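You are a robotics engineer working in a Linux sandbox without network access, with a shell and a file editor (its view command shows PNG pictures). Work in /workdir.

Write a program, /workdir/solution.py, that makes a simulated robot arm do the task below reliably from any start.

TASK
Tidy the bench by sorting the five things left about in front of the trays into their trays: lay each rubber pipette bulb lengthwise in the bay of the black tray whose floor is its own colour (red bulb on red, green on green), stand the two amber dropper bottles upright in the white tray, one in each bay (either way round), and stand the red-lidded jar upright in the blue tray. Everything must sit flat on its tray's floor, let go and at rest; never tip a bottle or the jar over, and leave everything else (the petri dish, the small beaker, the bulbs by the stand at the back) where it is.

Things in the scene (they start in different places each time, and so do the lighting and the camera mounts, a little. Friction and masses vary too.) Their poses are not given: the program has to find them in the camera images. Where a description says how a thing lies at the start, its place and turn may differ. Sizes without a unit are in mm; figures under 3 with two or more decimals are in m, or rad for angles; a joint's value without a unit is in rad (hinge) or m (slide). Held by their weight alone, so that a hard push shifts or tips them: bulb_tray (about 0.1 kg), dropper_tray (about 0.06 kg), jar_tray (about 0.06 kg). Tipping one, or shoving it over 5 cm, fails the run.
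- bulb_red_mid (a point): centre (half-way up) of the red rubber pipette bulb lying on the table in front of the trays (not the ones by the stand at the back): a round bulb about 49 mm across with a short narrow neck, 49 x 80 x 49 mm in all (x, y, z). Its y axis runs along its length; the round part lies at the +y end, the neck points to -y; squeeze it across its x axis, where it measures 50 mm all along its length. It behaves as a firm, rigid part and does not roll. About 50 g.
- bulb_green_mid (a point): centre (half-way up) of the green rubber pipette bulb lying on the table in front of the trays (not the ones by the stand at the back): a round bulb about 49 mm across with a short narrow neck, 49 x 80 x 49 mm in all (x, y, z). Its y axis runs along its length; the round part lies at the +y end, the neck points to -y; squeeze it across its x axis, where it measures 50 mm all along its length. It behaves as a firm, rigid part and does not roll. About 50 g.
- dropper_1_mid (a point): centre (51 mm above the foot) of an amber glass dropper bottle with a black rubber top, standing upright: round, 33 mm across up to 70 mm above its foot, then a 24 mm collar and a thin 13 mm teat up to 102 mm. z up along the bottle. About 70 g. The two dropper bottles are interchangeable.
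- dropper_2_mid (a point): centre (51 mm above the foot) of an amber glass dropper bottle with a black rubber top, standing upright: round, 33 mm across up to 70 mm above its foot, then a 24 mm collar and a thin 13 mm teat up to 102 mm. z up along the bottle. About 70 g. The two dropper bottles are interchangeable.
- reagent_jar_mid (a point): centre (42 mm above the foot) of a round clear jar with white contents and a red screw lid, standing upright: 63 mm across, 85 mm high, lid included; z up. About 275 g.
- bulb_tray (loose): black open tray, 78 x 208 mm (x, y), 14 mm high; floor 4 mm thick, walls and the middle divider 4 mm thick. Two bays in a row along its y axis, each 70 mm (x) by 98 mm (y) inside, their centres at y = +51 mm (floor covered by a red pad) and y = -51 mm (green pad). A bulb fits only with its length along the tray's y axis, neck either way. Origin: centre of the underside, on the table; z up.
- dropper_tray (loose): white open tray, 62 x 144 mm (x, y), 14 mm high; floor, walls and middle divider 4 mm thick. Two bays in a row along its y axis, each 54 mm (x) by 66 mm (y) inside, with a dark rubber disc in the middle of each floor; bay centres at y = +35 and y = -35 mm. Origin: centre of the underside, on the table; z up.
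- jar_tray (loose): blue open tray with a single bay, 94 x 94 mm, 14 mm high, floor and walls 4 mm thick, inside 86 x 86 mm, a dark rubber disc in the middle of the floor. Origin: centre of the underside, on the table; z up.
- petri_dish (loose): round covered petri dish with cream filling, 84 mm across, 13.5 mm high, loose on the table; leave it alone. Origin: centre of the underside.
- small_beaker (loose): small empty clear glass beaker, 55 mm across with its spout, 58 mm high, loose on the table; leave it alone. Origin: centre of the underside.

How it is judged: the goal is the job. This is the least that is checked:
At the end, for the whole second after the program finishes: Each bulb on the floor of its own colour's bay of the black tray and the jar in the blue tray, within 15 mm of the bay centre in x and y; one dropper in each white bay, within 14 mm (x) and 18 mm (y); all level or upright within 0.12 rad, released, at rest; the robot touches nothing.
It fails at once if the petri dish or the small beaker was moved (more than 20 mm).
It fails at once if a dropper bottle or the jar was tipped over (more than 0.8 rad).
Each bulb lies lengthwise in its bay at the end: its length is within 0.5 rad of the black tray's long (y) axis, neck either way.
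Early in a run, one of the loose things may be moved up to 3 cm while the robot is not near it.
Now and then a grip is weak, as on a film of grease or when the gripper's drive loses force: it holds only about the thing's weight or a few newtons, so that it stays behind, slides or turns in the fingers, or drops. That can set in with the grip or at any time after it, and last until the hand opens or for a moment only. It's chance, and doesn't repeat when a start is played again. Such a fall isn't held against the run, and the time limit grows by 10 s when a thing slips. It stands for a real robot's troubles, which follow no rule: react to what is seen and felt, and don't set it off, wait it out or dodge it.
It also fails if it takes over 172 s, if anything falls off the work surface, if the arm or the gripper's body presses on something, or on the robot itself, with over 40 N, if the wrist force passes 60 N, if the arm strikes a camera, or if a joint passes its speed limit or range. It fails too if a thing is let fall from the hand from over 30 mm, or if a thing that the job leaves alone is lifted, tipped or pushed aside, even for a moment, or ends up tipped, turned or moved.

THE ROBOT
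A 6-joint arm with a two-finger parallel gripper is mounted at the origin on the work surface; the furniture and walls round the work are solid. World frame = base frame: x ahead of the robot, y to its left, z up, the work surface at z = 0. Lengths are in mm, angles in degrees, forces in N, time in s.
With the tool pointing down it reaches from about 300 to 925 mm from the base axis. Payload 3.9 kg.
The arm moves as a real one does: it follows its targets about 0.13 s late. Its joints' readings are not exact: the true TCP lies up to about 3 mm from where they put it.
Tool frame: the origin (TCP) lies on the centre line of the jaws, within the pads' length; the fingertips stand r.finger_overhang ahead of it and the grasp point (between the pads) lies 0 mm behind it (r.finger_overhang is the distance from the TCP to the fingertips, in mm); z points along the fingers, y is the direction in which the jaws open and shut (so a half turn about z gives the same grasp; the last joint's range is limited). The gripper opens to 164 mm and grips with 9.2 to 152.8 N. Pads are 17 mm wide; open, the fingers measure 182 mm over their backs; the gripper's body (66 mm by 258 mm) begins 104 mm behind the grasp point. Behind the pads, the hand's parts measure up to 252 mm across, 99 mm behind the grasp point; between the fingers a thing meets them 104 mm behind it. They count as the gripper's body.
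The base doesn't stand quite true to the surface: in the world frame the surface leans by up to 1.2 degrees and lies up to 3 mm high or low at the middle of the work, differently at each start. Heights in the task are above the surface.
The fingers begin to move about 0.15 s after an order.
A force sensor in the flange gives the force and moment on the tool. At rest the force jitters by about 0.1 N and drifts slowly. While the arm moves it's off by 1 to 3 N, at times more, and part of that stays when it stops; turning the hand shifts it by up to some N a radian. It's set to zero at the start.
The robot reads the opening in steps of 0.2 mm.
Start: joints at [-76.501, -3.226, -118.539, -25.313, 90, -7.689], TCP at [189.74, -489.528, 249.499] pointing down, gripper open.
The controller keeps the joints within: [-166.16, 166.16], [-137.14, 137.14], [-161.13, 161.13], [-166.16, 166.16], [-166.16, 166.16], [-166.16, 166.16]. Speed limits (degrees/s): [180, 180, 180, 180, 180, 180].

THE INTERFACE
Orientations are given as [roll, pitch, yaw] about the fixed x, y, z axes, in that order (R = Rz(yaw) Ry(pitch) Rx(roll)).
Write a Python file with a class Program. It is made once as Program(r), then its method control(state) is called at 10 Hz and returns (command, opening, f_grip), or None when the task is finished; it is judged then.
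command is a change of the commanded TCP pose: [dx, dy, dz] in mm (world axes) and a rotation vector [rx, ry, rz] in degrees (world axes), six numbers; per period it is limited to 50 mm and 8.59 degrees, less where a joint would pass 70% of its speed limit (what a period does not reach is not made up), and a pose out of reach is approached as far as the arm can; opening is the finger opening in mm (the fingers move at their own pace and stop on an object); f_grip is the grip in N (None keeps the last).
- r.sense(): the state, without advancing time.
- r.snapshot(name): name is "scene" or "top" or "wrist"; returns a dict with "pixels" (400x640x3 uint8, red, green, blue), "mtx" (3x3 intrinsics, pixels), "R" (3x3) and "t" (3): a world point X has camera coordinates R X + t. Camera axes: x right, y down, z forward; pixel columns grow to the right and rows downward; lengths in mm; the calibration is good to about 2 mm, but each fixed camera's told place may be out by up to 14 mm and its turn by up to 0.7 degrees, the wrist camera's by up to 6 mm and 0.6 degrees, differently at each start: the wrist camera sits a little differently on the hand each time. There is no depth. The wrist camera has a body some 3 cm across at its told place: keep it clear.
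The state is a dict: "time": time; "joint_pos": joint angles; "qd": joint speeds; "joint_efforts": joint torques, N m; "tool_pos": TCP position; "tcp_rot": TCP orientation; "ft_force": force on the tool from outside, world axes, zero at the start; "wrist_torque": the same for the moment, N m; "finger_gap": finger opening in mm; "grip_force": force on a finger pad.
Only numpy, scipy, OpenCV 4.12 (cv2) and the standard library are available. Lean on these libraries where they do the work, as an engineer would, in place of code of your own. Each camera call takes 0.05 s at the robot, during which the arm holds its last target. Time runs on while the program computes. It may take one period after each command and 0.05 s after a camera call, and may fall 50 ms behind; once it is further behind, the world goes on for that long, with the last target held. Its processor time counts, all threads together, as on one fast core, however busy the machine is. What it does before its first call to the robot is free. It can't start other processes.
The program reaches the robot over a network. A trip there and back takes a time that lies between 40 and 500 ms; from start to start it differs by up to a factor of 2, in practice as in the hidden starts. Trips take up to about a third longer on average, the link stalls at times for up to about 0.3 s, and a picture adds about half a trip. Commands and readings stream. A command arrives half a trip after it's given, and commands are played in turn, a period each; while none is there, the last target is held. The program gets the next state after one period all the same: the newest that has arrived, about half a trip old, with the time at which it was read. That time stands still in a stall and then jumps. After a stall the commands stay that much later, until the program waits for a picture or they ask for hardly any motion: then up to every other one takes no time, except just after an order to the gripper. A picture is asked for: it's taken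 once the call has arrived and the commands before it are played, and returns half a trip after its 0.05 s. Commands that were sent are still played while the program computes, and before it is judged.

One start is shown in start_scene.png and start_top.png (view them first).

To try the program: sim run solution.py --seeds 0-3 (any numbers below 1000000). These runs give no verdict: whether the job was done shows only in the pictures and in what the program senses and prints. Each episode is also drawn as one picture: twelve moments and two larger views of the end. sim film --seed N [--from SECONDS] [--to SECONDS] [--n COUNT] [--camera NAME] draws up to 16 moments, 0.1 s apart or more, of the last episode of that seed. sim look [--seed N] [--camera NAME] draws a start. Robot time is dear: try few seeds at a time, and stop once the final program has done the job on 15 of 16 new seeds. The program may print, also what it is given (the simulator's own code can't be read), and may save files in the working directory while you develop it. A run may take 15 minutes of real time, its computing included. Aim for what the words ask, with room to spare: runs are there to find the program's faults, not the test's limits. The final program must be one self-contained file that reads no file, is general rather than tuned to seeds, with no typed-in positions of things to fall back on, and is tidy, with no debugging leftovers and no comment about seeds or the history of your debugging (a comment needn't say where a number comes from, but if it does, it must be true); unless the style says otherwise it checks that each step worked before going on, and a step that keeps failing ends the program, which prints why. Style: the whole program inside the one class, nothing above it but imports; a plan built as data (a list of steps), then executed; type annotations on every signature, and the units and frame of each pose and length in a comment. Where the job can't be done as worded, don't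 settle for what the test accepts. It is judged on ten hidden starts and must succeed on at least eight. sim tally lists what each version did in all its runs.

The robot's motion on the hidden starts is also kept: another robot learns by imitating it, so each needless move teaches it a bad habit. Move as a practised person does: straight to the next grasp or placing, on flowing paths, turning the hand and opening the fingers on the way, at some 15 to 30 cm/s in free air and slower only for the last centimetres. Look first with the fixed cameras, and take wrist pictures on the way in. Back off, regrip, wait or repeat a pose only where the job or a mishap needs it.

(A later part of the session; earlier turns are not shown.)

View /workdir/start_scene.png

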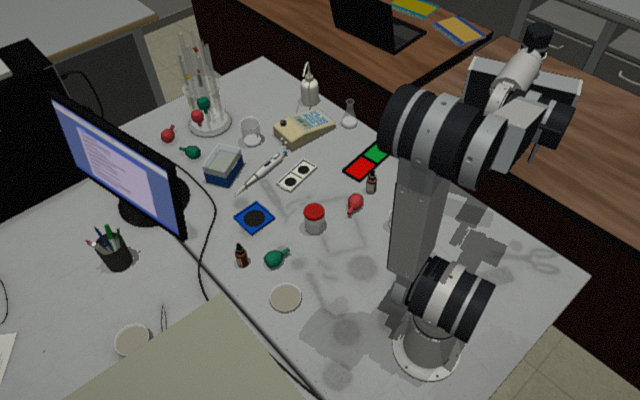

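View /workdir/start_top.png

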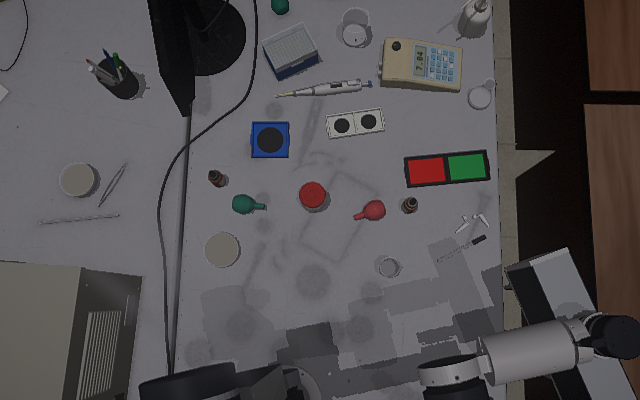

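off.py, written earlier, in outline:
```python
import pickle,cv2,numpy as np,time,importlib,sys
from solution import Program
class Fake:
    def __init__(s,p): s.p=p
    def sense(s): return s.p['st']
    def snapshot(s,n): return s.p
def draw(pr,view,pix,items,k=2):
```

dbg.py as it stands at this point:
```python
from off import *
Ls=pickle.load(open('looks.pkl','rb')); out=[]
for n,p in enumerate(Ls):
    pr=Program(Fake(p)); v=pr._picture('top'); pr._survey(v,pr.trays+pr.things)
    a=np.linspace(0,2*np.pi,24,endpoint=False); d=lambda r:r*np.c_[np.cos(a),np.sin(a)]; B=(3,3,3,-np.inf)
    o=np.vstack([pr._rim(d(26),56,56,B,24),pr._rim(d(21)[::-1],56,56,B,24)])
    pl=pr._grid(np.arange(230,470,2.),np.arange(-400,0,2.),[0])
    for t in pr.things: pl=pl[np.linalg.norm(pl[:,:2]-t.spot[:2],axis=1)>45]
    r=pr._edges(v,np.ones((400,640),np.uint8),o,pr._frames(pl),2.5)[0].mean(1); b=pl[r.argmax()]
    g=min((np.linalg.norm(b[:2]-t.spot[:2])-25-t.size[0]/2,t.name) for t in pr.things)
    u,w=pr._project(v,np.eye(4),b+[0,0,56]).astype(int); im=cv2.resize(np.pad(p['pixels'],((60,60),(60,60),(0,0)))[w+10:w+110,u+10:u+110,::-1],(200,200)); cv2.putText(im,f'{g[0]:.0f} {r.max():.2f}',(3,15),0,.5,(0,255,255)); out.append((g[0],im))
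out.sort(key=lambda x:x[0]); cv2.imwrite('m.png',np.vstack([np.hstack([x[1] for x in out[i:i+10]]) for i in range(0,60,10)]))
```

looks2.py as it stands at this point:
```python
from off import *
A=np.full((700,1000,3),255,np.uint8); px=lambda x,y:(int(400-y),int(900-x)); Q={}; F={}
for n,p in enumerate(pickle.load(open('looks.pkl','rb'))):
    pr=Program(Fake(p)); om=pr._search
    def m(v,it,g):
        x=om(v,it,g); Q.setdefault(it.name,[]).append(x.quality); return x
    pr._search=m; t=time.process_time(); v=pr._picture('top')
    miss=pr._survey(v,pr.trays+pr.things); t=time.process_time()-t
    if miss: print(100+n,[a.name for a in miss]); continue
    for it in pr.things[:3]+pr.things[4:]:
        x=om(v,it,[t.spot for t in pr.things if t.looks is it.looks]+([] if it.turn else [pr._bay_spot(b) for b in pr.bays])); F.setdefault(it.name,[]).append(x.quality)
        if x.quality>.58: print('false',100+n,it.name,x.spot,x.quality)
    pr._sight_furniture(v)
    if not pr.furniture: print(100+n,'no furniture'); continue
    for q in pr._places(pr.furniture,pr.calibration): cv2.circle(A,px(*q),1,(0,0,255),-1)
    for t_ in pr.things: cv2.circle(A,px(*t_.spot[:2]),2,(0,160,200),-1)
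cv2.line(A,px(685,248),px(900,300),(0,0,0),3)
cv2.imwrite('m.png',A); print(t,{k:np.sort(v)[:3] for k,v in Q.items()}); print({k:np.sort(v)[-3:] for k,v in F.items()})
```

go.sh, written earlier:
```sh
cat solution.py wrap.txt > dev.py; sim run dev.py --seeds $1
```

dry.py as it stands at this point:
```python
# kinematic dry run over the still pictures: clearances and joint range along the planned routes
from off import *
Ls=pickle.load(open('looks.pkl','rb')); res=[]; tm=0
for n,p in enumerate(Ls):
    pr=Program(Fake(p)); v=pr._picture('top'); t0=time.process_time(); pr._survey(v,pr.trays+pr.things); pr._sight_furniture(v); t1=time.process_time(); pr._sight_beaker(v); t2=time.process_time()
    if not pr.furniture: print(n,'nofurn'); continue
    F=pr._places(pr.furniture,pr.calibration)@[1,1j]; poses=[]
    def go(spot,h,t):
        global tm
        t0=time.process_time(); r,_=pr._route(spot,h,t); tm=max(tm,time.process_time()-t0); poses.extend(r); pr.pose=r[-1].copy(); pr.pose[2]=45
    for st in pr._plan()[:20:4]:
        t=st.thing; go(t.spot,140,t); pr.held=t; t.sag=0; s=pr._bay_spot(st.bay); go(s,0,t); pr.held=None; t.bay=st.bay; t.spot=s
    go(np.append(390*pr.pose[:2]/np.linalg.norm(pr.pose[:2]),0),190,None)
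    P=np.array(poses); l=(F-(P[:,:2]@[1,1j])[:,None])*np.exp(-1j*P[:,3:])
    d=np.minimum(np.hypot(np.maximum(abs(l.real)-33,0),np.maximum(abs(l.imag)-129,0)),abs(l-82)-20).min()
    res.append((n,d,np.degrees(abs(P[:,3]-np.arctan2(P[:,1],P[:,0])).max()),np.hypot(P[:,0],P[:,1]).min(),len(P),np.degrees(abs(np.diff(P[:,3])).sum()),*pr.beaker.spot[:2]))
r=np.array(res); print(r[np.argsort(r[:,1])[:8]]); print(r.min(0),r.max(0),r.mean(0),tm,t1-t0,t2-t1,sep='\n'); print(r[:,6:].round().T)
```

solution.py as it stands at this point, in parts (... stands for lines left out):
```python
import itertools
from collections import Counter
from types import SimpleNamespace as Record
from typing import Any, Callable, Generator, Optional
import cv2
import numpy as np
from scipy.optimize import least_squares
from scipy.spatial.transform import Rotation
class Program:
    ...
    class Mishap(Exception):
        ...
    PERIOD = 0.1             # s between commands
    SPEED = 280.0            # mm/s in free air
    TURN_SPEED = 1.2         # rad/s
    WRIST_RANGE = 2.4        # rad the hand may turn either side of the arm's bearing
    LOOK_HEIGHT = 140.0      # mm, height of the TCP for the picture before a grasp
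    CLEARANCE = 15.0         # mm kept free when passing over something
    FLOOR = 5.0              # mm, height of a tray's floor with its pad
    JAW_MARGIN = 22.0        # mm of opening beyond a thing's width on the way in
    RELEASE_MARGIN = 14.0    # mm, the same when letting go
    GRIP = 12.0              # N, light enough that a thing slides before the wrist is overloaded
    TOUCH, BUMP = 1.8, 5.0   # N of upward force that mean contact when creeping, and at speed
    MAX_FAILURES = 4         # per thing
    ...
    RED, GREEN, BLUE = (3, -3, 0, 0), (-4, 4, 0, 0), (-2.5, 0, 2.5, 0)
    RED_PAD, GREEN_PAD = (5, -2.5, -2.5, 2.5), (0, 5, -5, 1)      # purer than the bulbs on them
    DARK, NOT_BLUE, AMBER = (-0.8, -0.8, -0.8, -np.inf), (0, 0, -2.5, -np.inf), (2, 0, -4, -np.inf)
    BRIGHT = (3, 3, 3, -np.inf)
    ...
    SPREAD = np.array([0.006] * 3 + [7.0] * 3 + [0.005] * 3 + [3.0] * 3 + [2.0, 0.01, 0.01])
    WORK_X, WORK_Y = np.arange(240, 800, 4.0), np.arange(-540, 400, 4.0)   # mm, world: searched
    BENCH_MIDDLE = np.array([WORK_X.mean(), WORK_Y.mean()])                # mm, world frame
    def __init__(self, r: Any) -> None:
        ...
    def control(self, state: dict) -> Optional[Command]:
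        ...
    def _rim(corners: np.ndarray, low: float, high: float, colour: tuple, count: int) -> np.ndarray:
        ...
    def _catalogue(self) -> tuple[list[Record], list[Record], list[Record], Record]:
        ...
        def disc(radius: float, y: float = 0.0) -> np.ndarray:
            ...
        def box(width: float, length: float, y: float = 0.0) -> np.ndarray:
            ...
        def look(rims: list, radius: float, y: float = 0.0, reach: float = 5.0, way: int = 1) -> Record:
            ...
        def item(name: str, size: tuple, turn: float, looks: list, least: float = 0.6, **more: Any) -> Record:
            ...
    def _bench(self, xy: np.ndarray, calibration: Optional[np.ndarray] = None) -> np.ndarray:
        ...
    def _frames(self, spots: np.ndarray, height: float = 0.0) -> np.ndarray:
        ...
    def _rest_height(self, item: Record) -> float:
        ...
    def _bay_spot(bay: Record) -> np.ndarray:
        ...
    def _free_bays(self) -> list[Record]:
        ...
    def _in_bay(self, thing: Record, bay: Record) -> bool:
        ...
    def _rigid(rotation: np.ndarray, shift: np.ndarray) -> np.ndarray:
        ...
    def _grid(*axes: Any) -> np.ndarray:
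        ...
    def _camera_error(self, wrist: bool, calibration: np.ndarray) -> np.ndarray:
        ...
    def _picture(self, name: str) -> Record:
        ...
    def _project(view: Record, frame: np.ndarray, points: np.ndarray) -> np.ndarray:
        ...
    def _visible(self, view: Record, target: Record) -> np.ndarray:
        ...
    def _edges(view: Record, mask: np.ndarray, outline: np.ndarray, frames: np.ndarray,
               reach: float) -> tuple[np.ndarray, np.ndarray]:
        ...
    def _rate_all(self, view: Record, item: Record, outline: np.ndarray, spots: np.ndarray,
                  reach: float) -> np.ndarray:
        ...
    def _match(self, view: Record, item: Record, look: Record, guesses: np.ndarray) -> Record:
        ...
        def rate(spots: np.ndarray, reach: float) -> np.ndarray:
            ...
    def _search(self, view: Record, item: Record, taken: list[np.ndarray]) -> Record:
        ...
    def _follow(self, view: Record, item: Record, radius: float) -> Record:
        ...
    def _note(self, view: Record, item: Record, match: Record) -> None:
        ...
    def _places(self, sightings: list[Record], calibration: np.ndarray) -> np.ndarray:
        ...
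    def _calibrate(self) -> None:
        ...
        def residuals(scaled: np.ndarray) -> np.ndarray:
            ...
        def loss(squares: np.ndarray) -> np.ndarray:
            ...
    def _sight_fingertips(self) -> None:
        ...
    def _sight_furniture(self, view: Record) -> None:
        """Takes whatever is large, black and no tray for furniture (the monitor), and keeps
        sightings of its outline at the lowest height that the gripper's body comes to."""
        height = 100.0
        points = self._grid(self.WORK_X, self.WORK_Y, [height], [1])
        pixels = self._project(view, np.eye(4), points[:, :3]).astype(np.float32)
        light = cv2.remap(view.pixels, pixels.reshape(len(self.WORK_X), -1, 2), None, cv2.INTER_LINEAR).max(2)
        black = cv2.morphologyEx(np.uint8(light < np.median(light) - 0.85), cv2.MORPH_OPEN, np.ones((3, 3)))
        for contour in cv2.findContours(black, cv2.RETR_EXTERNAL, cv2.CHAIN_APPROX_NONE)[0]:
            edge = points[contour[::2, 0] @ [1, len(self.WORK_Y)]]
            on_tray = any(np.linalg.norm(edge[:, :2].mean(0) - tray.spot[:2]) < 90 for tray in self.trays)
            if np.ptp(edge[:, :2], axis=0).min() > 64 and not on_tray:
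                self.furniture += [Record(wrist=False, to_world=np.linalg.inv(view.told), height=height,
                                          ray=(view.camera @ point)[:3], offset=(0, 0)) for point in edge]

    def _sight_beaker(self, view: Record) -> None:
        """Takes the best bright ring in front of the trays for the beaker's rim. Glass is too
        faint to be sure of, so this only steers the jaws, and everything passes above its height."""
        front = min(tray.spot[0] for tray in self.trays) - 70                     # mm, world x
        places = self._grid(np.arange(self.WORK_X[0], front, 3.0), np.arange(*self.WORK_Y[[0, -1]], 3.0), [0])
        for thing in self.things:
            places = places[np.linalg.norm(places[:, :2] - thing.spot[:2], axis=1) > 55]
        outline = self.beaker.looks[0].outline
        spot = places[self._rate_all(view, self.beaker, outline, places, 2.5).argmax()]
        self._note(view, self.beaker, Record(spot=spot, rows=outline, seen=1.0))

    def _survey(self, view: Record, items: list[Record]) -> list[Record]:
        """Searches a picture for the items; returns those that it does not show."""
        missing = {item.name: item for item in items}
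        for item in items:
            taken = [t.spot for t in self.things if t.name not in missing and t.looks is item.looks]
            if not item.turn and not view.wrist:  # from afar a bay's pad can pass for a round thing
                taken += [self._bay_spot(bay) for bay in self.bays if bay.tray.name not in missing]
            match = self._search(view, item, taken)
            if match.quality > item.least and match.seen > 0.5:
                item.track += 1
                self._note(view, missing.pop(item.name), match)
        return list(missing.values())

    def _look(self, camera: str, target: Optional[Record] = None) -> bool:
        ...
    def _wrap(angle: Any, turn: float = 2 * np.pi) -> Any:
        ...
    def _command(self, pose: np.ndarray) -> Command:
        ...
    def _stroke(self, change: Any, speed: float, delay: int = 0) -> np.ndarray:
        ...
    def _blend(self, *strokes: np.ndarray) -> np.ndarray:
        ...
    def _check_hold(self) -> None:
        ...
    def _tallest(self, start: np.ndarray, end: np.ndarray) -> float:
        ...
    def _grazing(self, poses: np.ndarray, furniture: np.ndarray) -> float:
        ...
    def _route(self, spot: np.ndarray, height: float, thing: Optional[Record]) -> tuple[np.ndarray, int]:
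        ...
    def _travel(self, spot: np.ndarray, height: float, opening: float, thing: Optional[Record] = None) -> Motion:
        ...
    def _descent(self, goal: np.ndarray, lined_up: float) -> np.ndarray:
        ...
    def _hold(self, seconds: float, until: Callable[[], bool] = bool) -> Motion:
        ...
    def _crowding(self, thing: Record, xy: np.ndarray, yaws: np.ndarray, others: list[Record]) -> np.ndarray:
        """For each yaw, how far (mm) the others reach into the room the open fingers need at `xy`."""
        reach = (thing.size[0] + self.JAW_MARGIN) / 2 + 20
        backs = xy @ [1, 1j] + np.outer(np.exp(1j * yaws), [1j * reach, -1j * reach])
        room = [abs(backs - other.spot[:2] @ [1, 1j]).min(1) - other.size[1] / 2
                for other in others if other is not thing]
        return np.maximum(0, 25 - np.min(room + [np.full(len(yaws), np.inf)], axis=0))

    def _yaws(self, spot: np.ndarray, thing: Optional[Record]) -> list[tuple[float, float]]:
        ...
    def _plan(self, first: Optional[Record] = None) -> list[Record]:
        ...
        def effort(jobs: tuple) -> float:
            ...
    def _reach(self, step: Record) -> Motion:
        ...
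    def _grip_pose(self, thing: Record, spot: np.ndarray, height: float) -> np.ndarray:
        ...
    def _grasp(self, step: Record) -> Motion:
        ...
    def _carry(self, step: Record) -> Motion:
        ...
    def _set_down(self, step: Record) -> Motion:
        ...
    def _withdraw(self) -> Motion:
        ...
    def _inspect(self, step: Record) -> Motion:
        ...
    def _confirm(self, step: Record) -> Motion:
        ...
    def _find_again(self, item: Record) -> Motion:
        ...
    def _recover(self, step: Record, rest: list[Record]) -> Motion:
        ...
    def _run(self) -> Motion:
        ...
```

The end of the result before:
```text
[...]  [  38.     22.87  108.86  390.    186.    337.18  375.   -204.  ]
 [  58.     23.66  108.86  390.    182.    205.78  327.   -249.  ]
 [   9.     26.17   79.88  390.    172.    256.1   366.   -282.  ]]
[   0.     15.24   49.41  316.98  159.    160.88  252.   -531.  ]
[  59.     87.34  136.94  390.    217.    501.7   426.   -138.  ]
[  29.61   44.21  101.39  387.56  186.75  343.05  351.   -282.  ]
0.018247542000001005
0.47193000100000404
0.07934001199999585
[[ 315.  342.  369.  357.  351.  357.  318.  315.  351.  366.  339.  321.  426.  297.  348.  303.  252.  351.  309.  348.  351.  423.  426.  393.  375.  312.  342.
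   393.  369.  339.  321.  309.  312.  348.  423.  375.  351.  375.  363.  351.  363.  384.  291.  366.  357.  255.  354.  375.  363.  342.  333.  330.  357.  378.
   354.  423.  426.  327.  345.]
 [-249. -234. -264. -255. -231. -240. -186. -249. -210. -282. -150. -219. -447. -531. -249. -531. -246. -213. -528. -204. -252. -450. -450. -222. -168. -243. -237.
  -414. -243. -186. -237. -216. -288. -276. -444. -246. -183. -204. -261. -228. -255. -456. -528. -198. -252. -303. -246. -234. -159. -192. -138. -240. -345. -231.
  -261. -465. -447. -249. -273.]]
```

```bash
cd /workdir; cat > dbg.py <<'E'
from off import *
Ls=pickle.load(open('looks.pkl','rb')); out={}
for n,p in enumerate(Ls):
    pr=Program(Fake(p)); v=pr._picture('top'); pr._survey(v,pr.trays+pr.things)
    if n==23:
        print([t.spot for t in pr.trays]); cv2.imwrite('m.png',draw(pr,v,p['pixels'],pr.trays+pr.things))
    a=np.linspace(0,2*np.pi,48,endpoint=False); d=lambda r:r*np.c_[np.cos(a),np.sin(a)]
    pl=pr._grid(np.arange(240,min(t.spot[0] for t in pr.trays)-70,3.),np.arange(-540,396,3.),[0])
    for t in pr.things: pl=pl[np.linalg.norm(pl[:,:2]-t.spot[:2],axis=1)>55]
    for w,ro,ri in [(3,26,21),(8,26,21),(8,27,22),(8,26,0),(15,26,21)]:
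        B=(w,w,w,-np.inf); E=lambda o:pr._edges(v,np.ones((400,640),np.uint8),o,pr._frames(pl),2.5)[0]
        A=E(pr._rim(d(ro),56,56,B,24)); C=-E(pr._rim(d(ri),56,56,B,24)) if ri else A
        for k,r in (('sum',A+C),('min',np.minimum(A,C))):
            b=pl[r.mean(1).argmax()]; out.setdefault((w,ro,ri,k),[]).append(-330<b[1]<-120 and b[0]<410)
for k,v in out.items(): print(k,sum(v))
E
python3 dbg.py
```

View /workdir/m.png

```text
[array([ 702.79, -140.49,    5.92]), array([ 582.45, -388.7 ,    0.06]), array([647.79,  97.53,   0.23])]
(3, 26, 21, 'sum') 45
(3, 26, 21, 'min') 19
(8, 26, 21, 'sum') 45
(8, 26, 21, 'min') 27
(8, 27, 22, 'sum') 38
(8, 27, 22, 'min') 12
(8, 26, 0, 'sum') 6
(8, 26, 0, 'min') 6
(15, 26, 21, 'sum') 42
(15, 26, 21, 'min') 33
```

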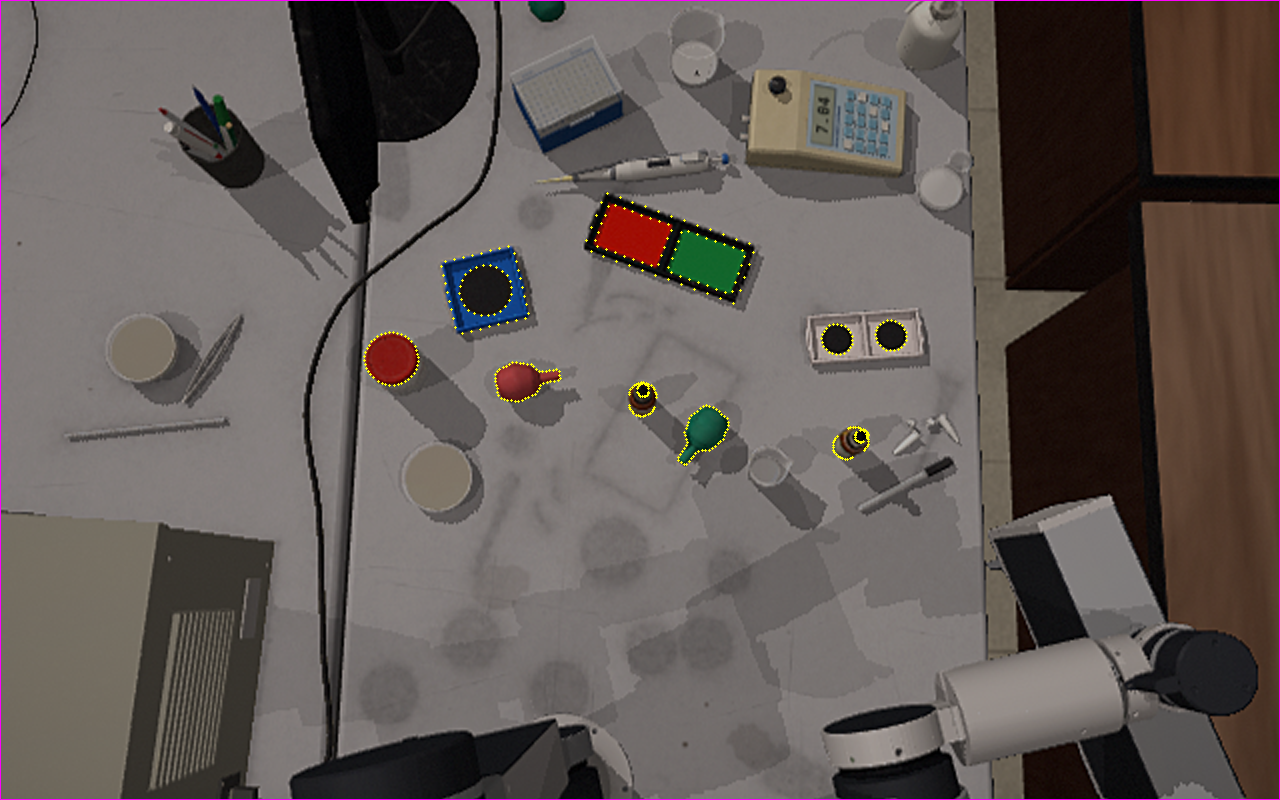

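```bash
cd /workdir; python3 - <<'E'
s=open('solution.py').read()
def rep(a,b):
    global s
    assert a in s,a
    s=s.replace(a,b)
def cut(a,b,new):
    global s
    i=s.index(a); j=s.index(b,i); s=s[:i]+new+s[j:]
rep("        height = 100.0\n        points = self._grid(self.WORK_X, self.WORK_Y, [height], [1])","        height = 100.0                            # mm\n        points = self._grid(self.WORK_X + 80, self.WORK_Y, [height], [1])       # mm, world frame")
rep("light = cv2.remap(view.pixels, pixels.reshape(len(self.WORK_X), -1, 2), None, cv2.INTER_LINEAR).max(2)","light = cv2.remap(view.pixels.max(2), pixels.reshape(len(self.WORK_X), -1, 2), None,\n                          cv2.INTER_LINEAR, borderMode=cv2.BORDER_REPLICATE)")
cut("    def _sight_beaker","    def _survey(",'''    def _sight_beaker(self, view: Record) -> None:
        """Takes a bright ring close to one of the things for the beaker's rim. Glass is too faint
        to be sure of, so this only steers the jaws, and everything passes above its height."""
        spots = self._grid(self.WORK_X[0] + 3 * np.arange(150), self.WORK_Y[0] + 3 * np.arange(310), [0])
        apart = np.min([np.linalg.norm(spots[:, :2] - thing.spot[:2], axis=1) for thing in self.things], 0)
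        free = np.min([np.linalg.norm(spots[:, :2] - self._bay_spot(bay)[:2], axis=1) for bay in self.bays], 0)
        spots, outline = spots[(apart > 55) & (apart < 105) & (free > 85)], self.beaker.looks[0].outline
        rating = self._rate_all(view, self.beaker, outline, spots, 2.5) / len(outline)
        if rating.max() > 0.24:
            self._note(view, self.beaker, Record(spot=spots[rating.argmax()], rows=outline, seen=1.0))

''')
rep("for other in others if other is not thing]","for other in others if other is not thing and other.spot is not None]")
open('solution.py','w').write(s)
E
sed -i 's/\*pr.beaker.spot\[:2\]/*(pr.beaker.spot[:2] if pr.beaker.spot is not None else (0,0))/' dry.py; OMP_NUM_THREADS=1 python3 dry.py; python3 looks2.py >/dev/null; bash go.sh 7
```

View /workdir/m.png

```text
[[  21.     15.24  112.59  390.    186.    322.82    0.      0.  ]
 [  44.     16.52  106.92  390.    188.    263.77    0.      0.  ]
 [  48.     18.43  108.86  390.    180.    181.71  375.   -234.  ]
 [  54.     18.48  118.57  390.    167.    161.    432.   -399.  ]
 [   9.     20.7    79.88  390.    168.    248.94  366.   -282.  ]
 [   4.     21.2   114.3   390.    191.    260.32  351.   -231.  ]
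 [  38.     22.87  108.86  390.    186.    337.18  435.   -399.  ]
 [  58.     23.66  108.86  390.    182.    205.78    0.      0.  ]]
[   0.     15.24   49.41  316.98  159.    161.      0.   -450.  ]
[ 59.    87.34 136.94 390.   213.   501.7  537.     0.  ]
[  29.5    44.18  101.37  387.6   186.27  349.33  222.45 -169.45]
0.01733103999999841
0.4215904419999994
0.03409917999999834
[[ 315.    0.  429.  357.  351.    0.    0.    0.  351.  366.  339.    0.  426.    0.  426.    0.    0.    0.    0.    0.  351.    0.    0.  414.    0.  429.    0.
     0.  360.    0.    0.  429.  429.  423.  453.    0.    0.  351.  435.  363.  414.  426.  426.  390.    0.  357.  429.  354.  375.    0.  342.  537.    0.    0.
   432.  354.    0.  369.    0.  345.]
 [-249.    0. -447. -255. -231.    0.    0.    0. -210. -282. -150.    0. -447.    0. -447.    0.    0.    0.    0.    0. -252.    0.    0. -252.    0. -444.    0.
     0. -219.    0.    0. -447. -447. -450. -420.    0.    0. -183. -399. -261.  -15. -273. -447. -261.    0. -252. -447. -246. -234.    0. -192. -150.    0.    0.
  -399. -261.    0. -225.    0. -273.]]
seed 7: stopped at 16.47 s: the arm or the gripper's body pressed on something with over 40 N (gripper body/arm wrist3 on monitor_c1) (16.47 s, 0.46 s of it while the program computed)
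  peaks (forces smoothed over 0.04 s; joint_speed as a share of its limit): {'wrist_N': 44.74, 'joint_speed': 0.37}
  printed:
    tag 53762
seed 7 drawn, picture: /workdir/pics/film_18_7.png
1 run
```

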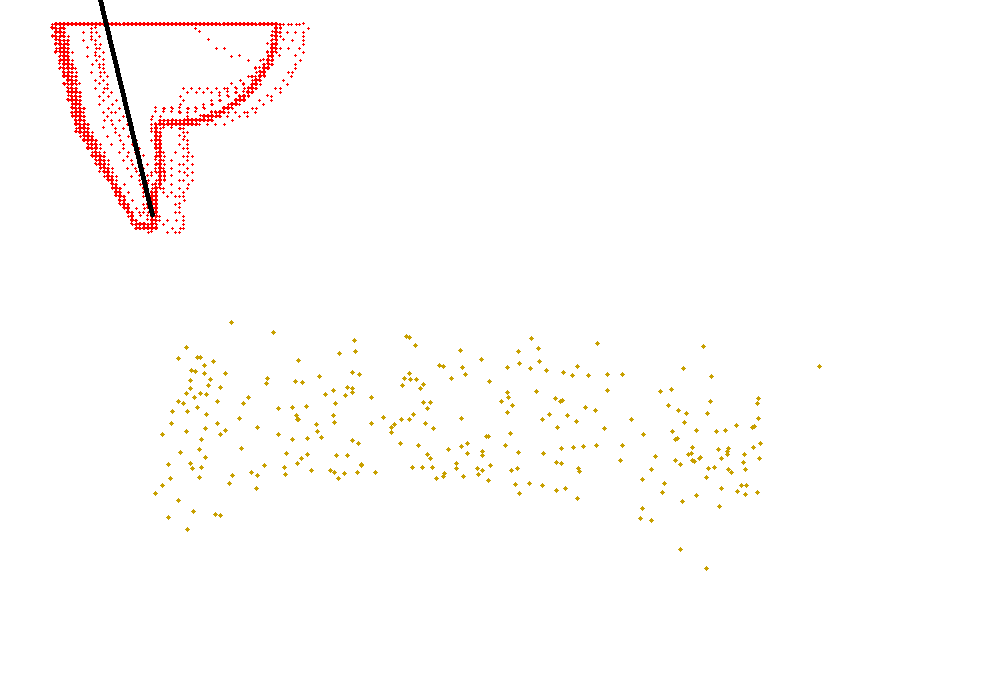

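```bash
cd /workdir; python3 - <<'E'
s=open('wrap.txt').read()
s=s.replace("        if c is None:\n","        if abs(st['ft_force'][:2]).max() > 14: print('force', round(st['time'], 2), st['ft_force'], st['tool_pos'], st['tcp_rot'][2], st['wrist_torque'].round(2).tolist())\n        if len(s.log) % 10 == 0 or fr == '_reach': pickle.dump((s.log[-60:], s.calibration, s.furniture and s._places(s.furniture, s.calibration)) , open(f'd/l{s.tag}.pkl', 'wb')) if os.environ.get('X', '1') and DEEP else 0\n        if c is None:\n").replace("_Base = Program","_Base = Program; DEEP = True")
open('wrap.txt','w').write(s)
E
bash go.sh 7; python3 -c "
import pickle,numpy as np
np.set_printoptions(precision=1,suppress=True,linewidth=170)
L,c,F=pickle.load(open('d/l53762.pkl','rb'))
for st,p,o,fr,h,n in L[-36:]: print(round(st['time'],2),fr,st['tool_pos'],st['tcp_rot'][2].round(1),p[:3],np.degrees(p[3:]),st['ft_force'],st['wrist_torque'])
print(F[np.argsort(F[:,0])[:14]].T)"
```

```text
seed 7: stopped at 16.48 s: the arm or the gripper's body pressed on something with over 40 N (gripper body/arm wrist3 on monitor_c1) (16.48 s, 0.47 s of it while the program computed)
  peaks (forces smoothed over 0.04 s; joint_speed as a share of its limit): {'wrist_N': 45.3, 'joint_speed': 0.37}
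  printed:
    tag 53762
seed 7 drawn, picture: /workdir/pics/film_19_7.png
1 run
12.41 _carry [445.8  33.7 146.5] -40.0 [565.3  79.  168.9] [-51.7] [-2.9  0.6  0.1] [-0.   0.2  0. ]
12.5 _carry [462.7  40.  159.8] -41.7 [590.1  88.4 168.9] [-54.1] [-3.5  0.6  1.3] [0.  0.2 0. ]
12.62 _carry [489.4  49.9 167.6] -44.3 [610.7  96.1 168.9] [-56.1] [-0.7  0.8 -0.2] [0. 0. 0.]
12.72 _carry [513.5  59.  168.9] -46.7 [623.1 100.8 168.9] [-57.3] [-1.6  1.3 -0.4] [0. 0. 0.]
12.82 _carry [538.   68.4 169.1] -49.1 [627.2 102.3 168.9] [-57.7] [-0.6  0.9 -0.5] [0. 0. 0.]
12.92 _set_down [562.8  77.7 169. ] -51.5 [627.2 102.5 165.4] [-57.7] [-1.8  1.2 -0.3] [0. 0. 0.]
13.43 _set_down [626.3 101.7 169.1] -57.7 [627.2 102.7 154.9] [-57.7] [-0.6  0.6 -0.7] [ 0. -0. -0.]
13.53 _set_down [626.9 101.8 169.3] -57.7 [627.1 102.9 137.4] [-57.7] [-0.5  0.3 -0.1] [ 0. -0.  0.]
13.62 _set_down [627.4 101.9 168.2] -57.7 [627.1 103.1 116.4] [-57.7] [-0.5  0.5  0.6] [0. 0. 0.]
13.71 _set_down [628.3 102.1 164.2] -57.7 [627.1 103.1  95.4] [-57.7] [-0.4  0.3  0.4] [ 0.  -0.1 -0. ]
13.82 _set_down [628.  102.3 152.9] -57.7 [627.1 103.1  78. ] [-57.7] [0.2 0.2 1.4] [ 0. -0.  0.]
13.93 _set_down [628.  102.5 134.4] -57.7 [627.1 103.1  66.1] [-57.7] [-0.2  0.5 -0.4] [ 0. -0.  0.]
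14.03 _set_down [627.9 102.6 116.3] -57.7 [627.1 103.1  60. ] [-57.7] [-0.5  0.6 -0.7] [ 0. -0.  0.]
14.12 _set_down [627.6 102.7  96.3] -57.7 [627.1 103.1  57.3] [-57.7] [-0.8  0.9 -1.1] [ 0.  0. -0.]
14.22 _set_down [627.3 102.6  80.7] -57.7 [627.1 103.1  56. ] [-57.7] [-1.4  0.6 -0.9] [ 0.  0. -0.]
14.33 _set_down [627.  102.6  67.1] -57.7 [627.1 103.1  55.2] [-57.7] [-0.4  0.2 -1.6] [0. 0. 0.]
14.42 _set_down [627.  102.6  61.7] -57.7 [627.1 103.1  54.4] [-57.7] [-0.1  0.7 -1.5] [0. 0. 0.]
14.53 _set_down [627.3 102.6  58.4] -57.7 [627.1 103.1  53.6] [-57.7] [-0.7  0.8 -1.2] [ 0. -0.  0.]
14.62 _set_down [627.4 102.6  57. ] -57.7 [627.1 103.1  52.8] [-57.7] [-0.5  0.5 -1. ] [0. 0. 0.]
14.72 _set_down [627.4 102.6  56. ] -57.7 [627.1 103.1  52. ] [-57.7] [-0.5  0.3 -0.6] [0. 0. 0.]
14.82 _set_down [627.4 102.6  55.1] -57.7 [627.1 103.1  51.2] [-57.7] [-0.1  0.1 -0.3] [ 0.  0. -0.]
14.93 _set_down [627.3 102.6  54.1] -57.7 [627.1 103.1  50.4] [-57.7] [-0.4  0.3  0.2] [ 0.  0. -0.]
15.03 _set_down [627.8 102.6  53.9] -57.7 [627.1 103.1  53.4] [-57.7] [-2.8 -0.6  7.9] [-0.2  0.7  0. ]
15.13 _set_down [628.5 102.7  53.9] -57.7 [627.1 103.1  53.4] [-57.7] [-4.7 -0.6 14.5] [-0.2  1.3  0. ]
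15.22 _set_down [628.9 102.8  53.7] -57.7 [627.1 103.1  53.4] [-57.7] [-6.  -1.1 18.3] [-0.3  1.6  0. ]
15.32 _set_down [629.  102.7  53.8] -57.7 [627.1 103.1  53.4] [-57.7] [-2.6 -0.3 12.9] [-0.1  0.8 -0. ]
15.42 _set_down [627.7 102.8  53.2] -57.7 [627.1 103.1  53.4] [-57.7] [-0.8  0.9 -0.7] [0.  0.1 0. ]
15.53 _reach [627.1 102.7  53.1] -57.7 [627.1 103.1  57. ] [-57.7] [-0.7  0.7 -0. ] [0. 0. 0.]
15.63 _reach [627.  102.7  53.3] -57.7 [627.1 103.1  67.9] [-57.7] [-0.6  0.3  0.1] [ 0.  0. -0.]
15.73 _reach [627.  102.7  53.5] -57.7 [627.1 103.1  86. ] [-57.7] [-0.5 -0.  -0.1] [ 0. -0.  0.]
15.82 _reach [626.7 102.7  54.2] -57.7 [627.1 103.1 107.7] [-57.7] [-0.4  0.9 -0.7] [ 0. -0.  0.]
15.93 _reach [625.8 102.6  59.3] -57.7 [623.8 105.7 125.8] [-56.7] [-1.1  0.4 -1.6] [0. 0. 0.]
16.02 _reach [626.2 102.7  70.2] -57.7 [613.9 113.7 136.7] [-53.7] [-1.1  0.4 -1.2] [0. 0. 0.]
16.13 _reach [626.5 102.7  89.2] -57.7 [597.3 127.  140.3] [-48.6] [-0.1  0.7 -1.4] [ 0. -0. -0.]
16.23 _reach [626.2 103.4 107.7] -57.5 [577.5 143.  140.3] [-43.5] [-0.1 -0.5 -0.7] [-0. -0. -0.]
16.32 _reach [622.1 107.  124.9] -56.1 [557.7 159.  140.3] [-40.5] [-0.6 -1.  -1. ] [-0.1  0.1  0. ]
[[669.1 669.1 669.1 673.1 677.1 681.1 685.  689.  693.  697.  701.  705.  708.9 712.9]
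 [251.7 255.7 263.7 267.7 251.7 271.6 251.7 275.6 251.6 279.6 251.6 287.5 247.6 291.5]]
```

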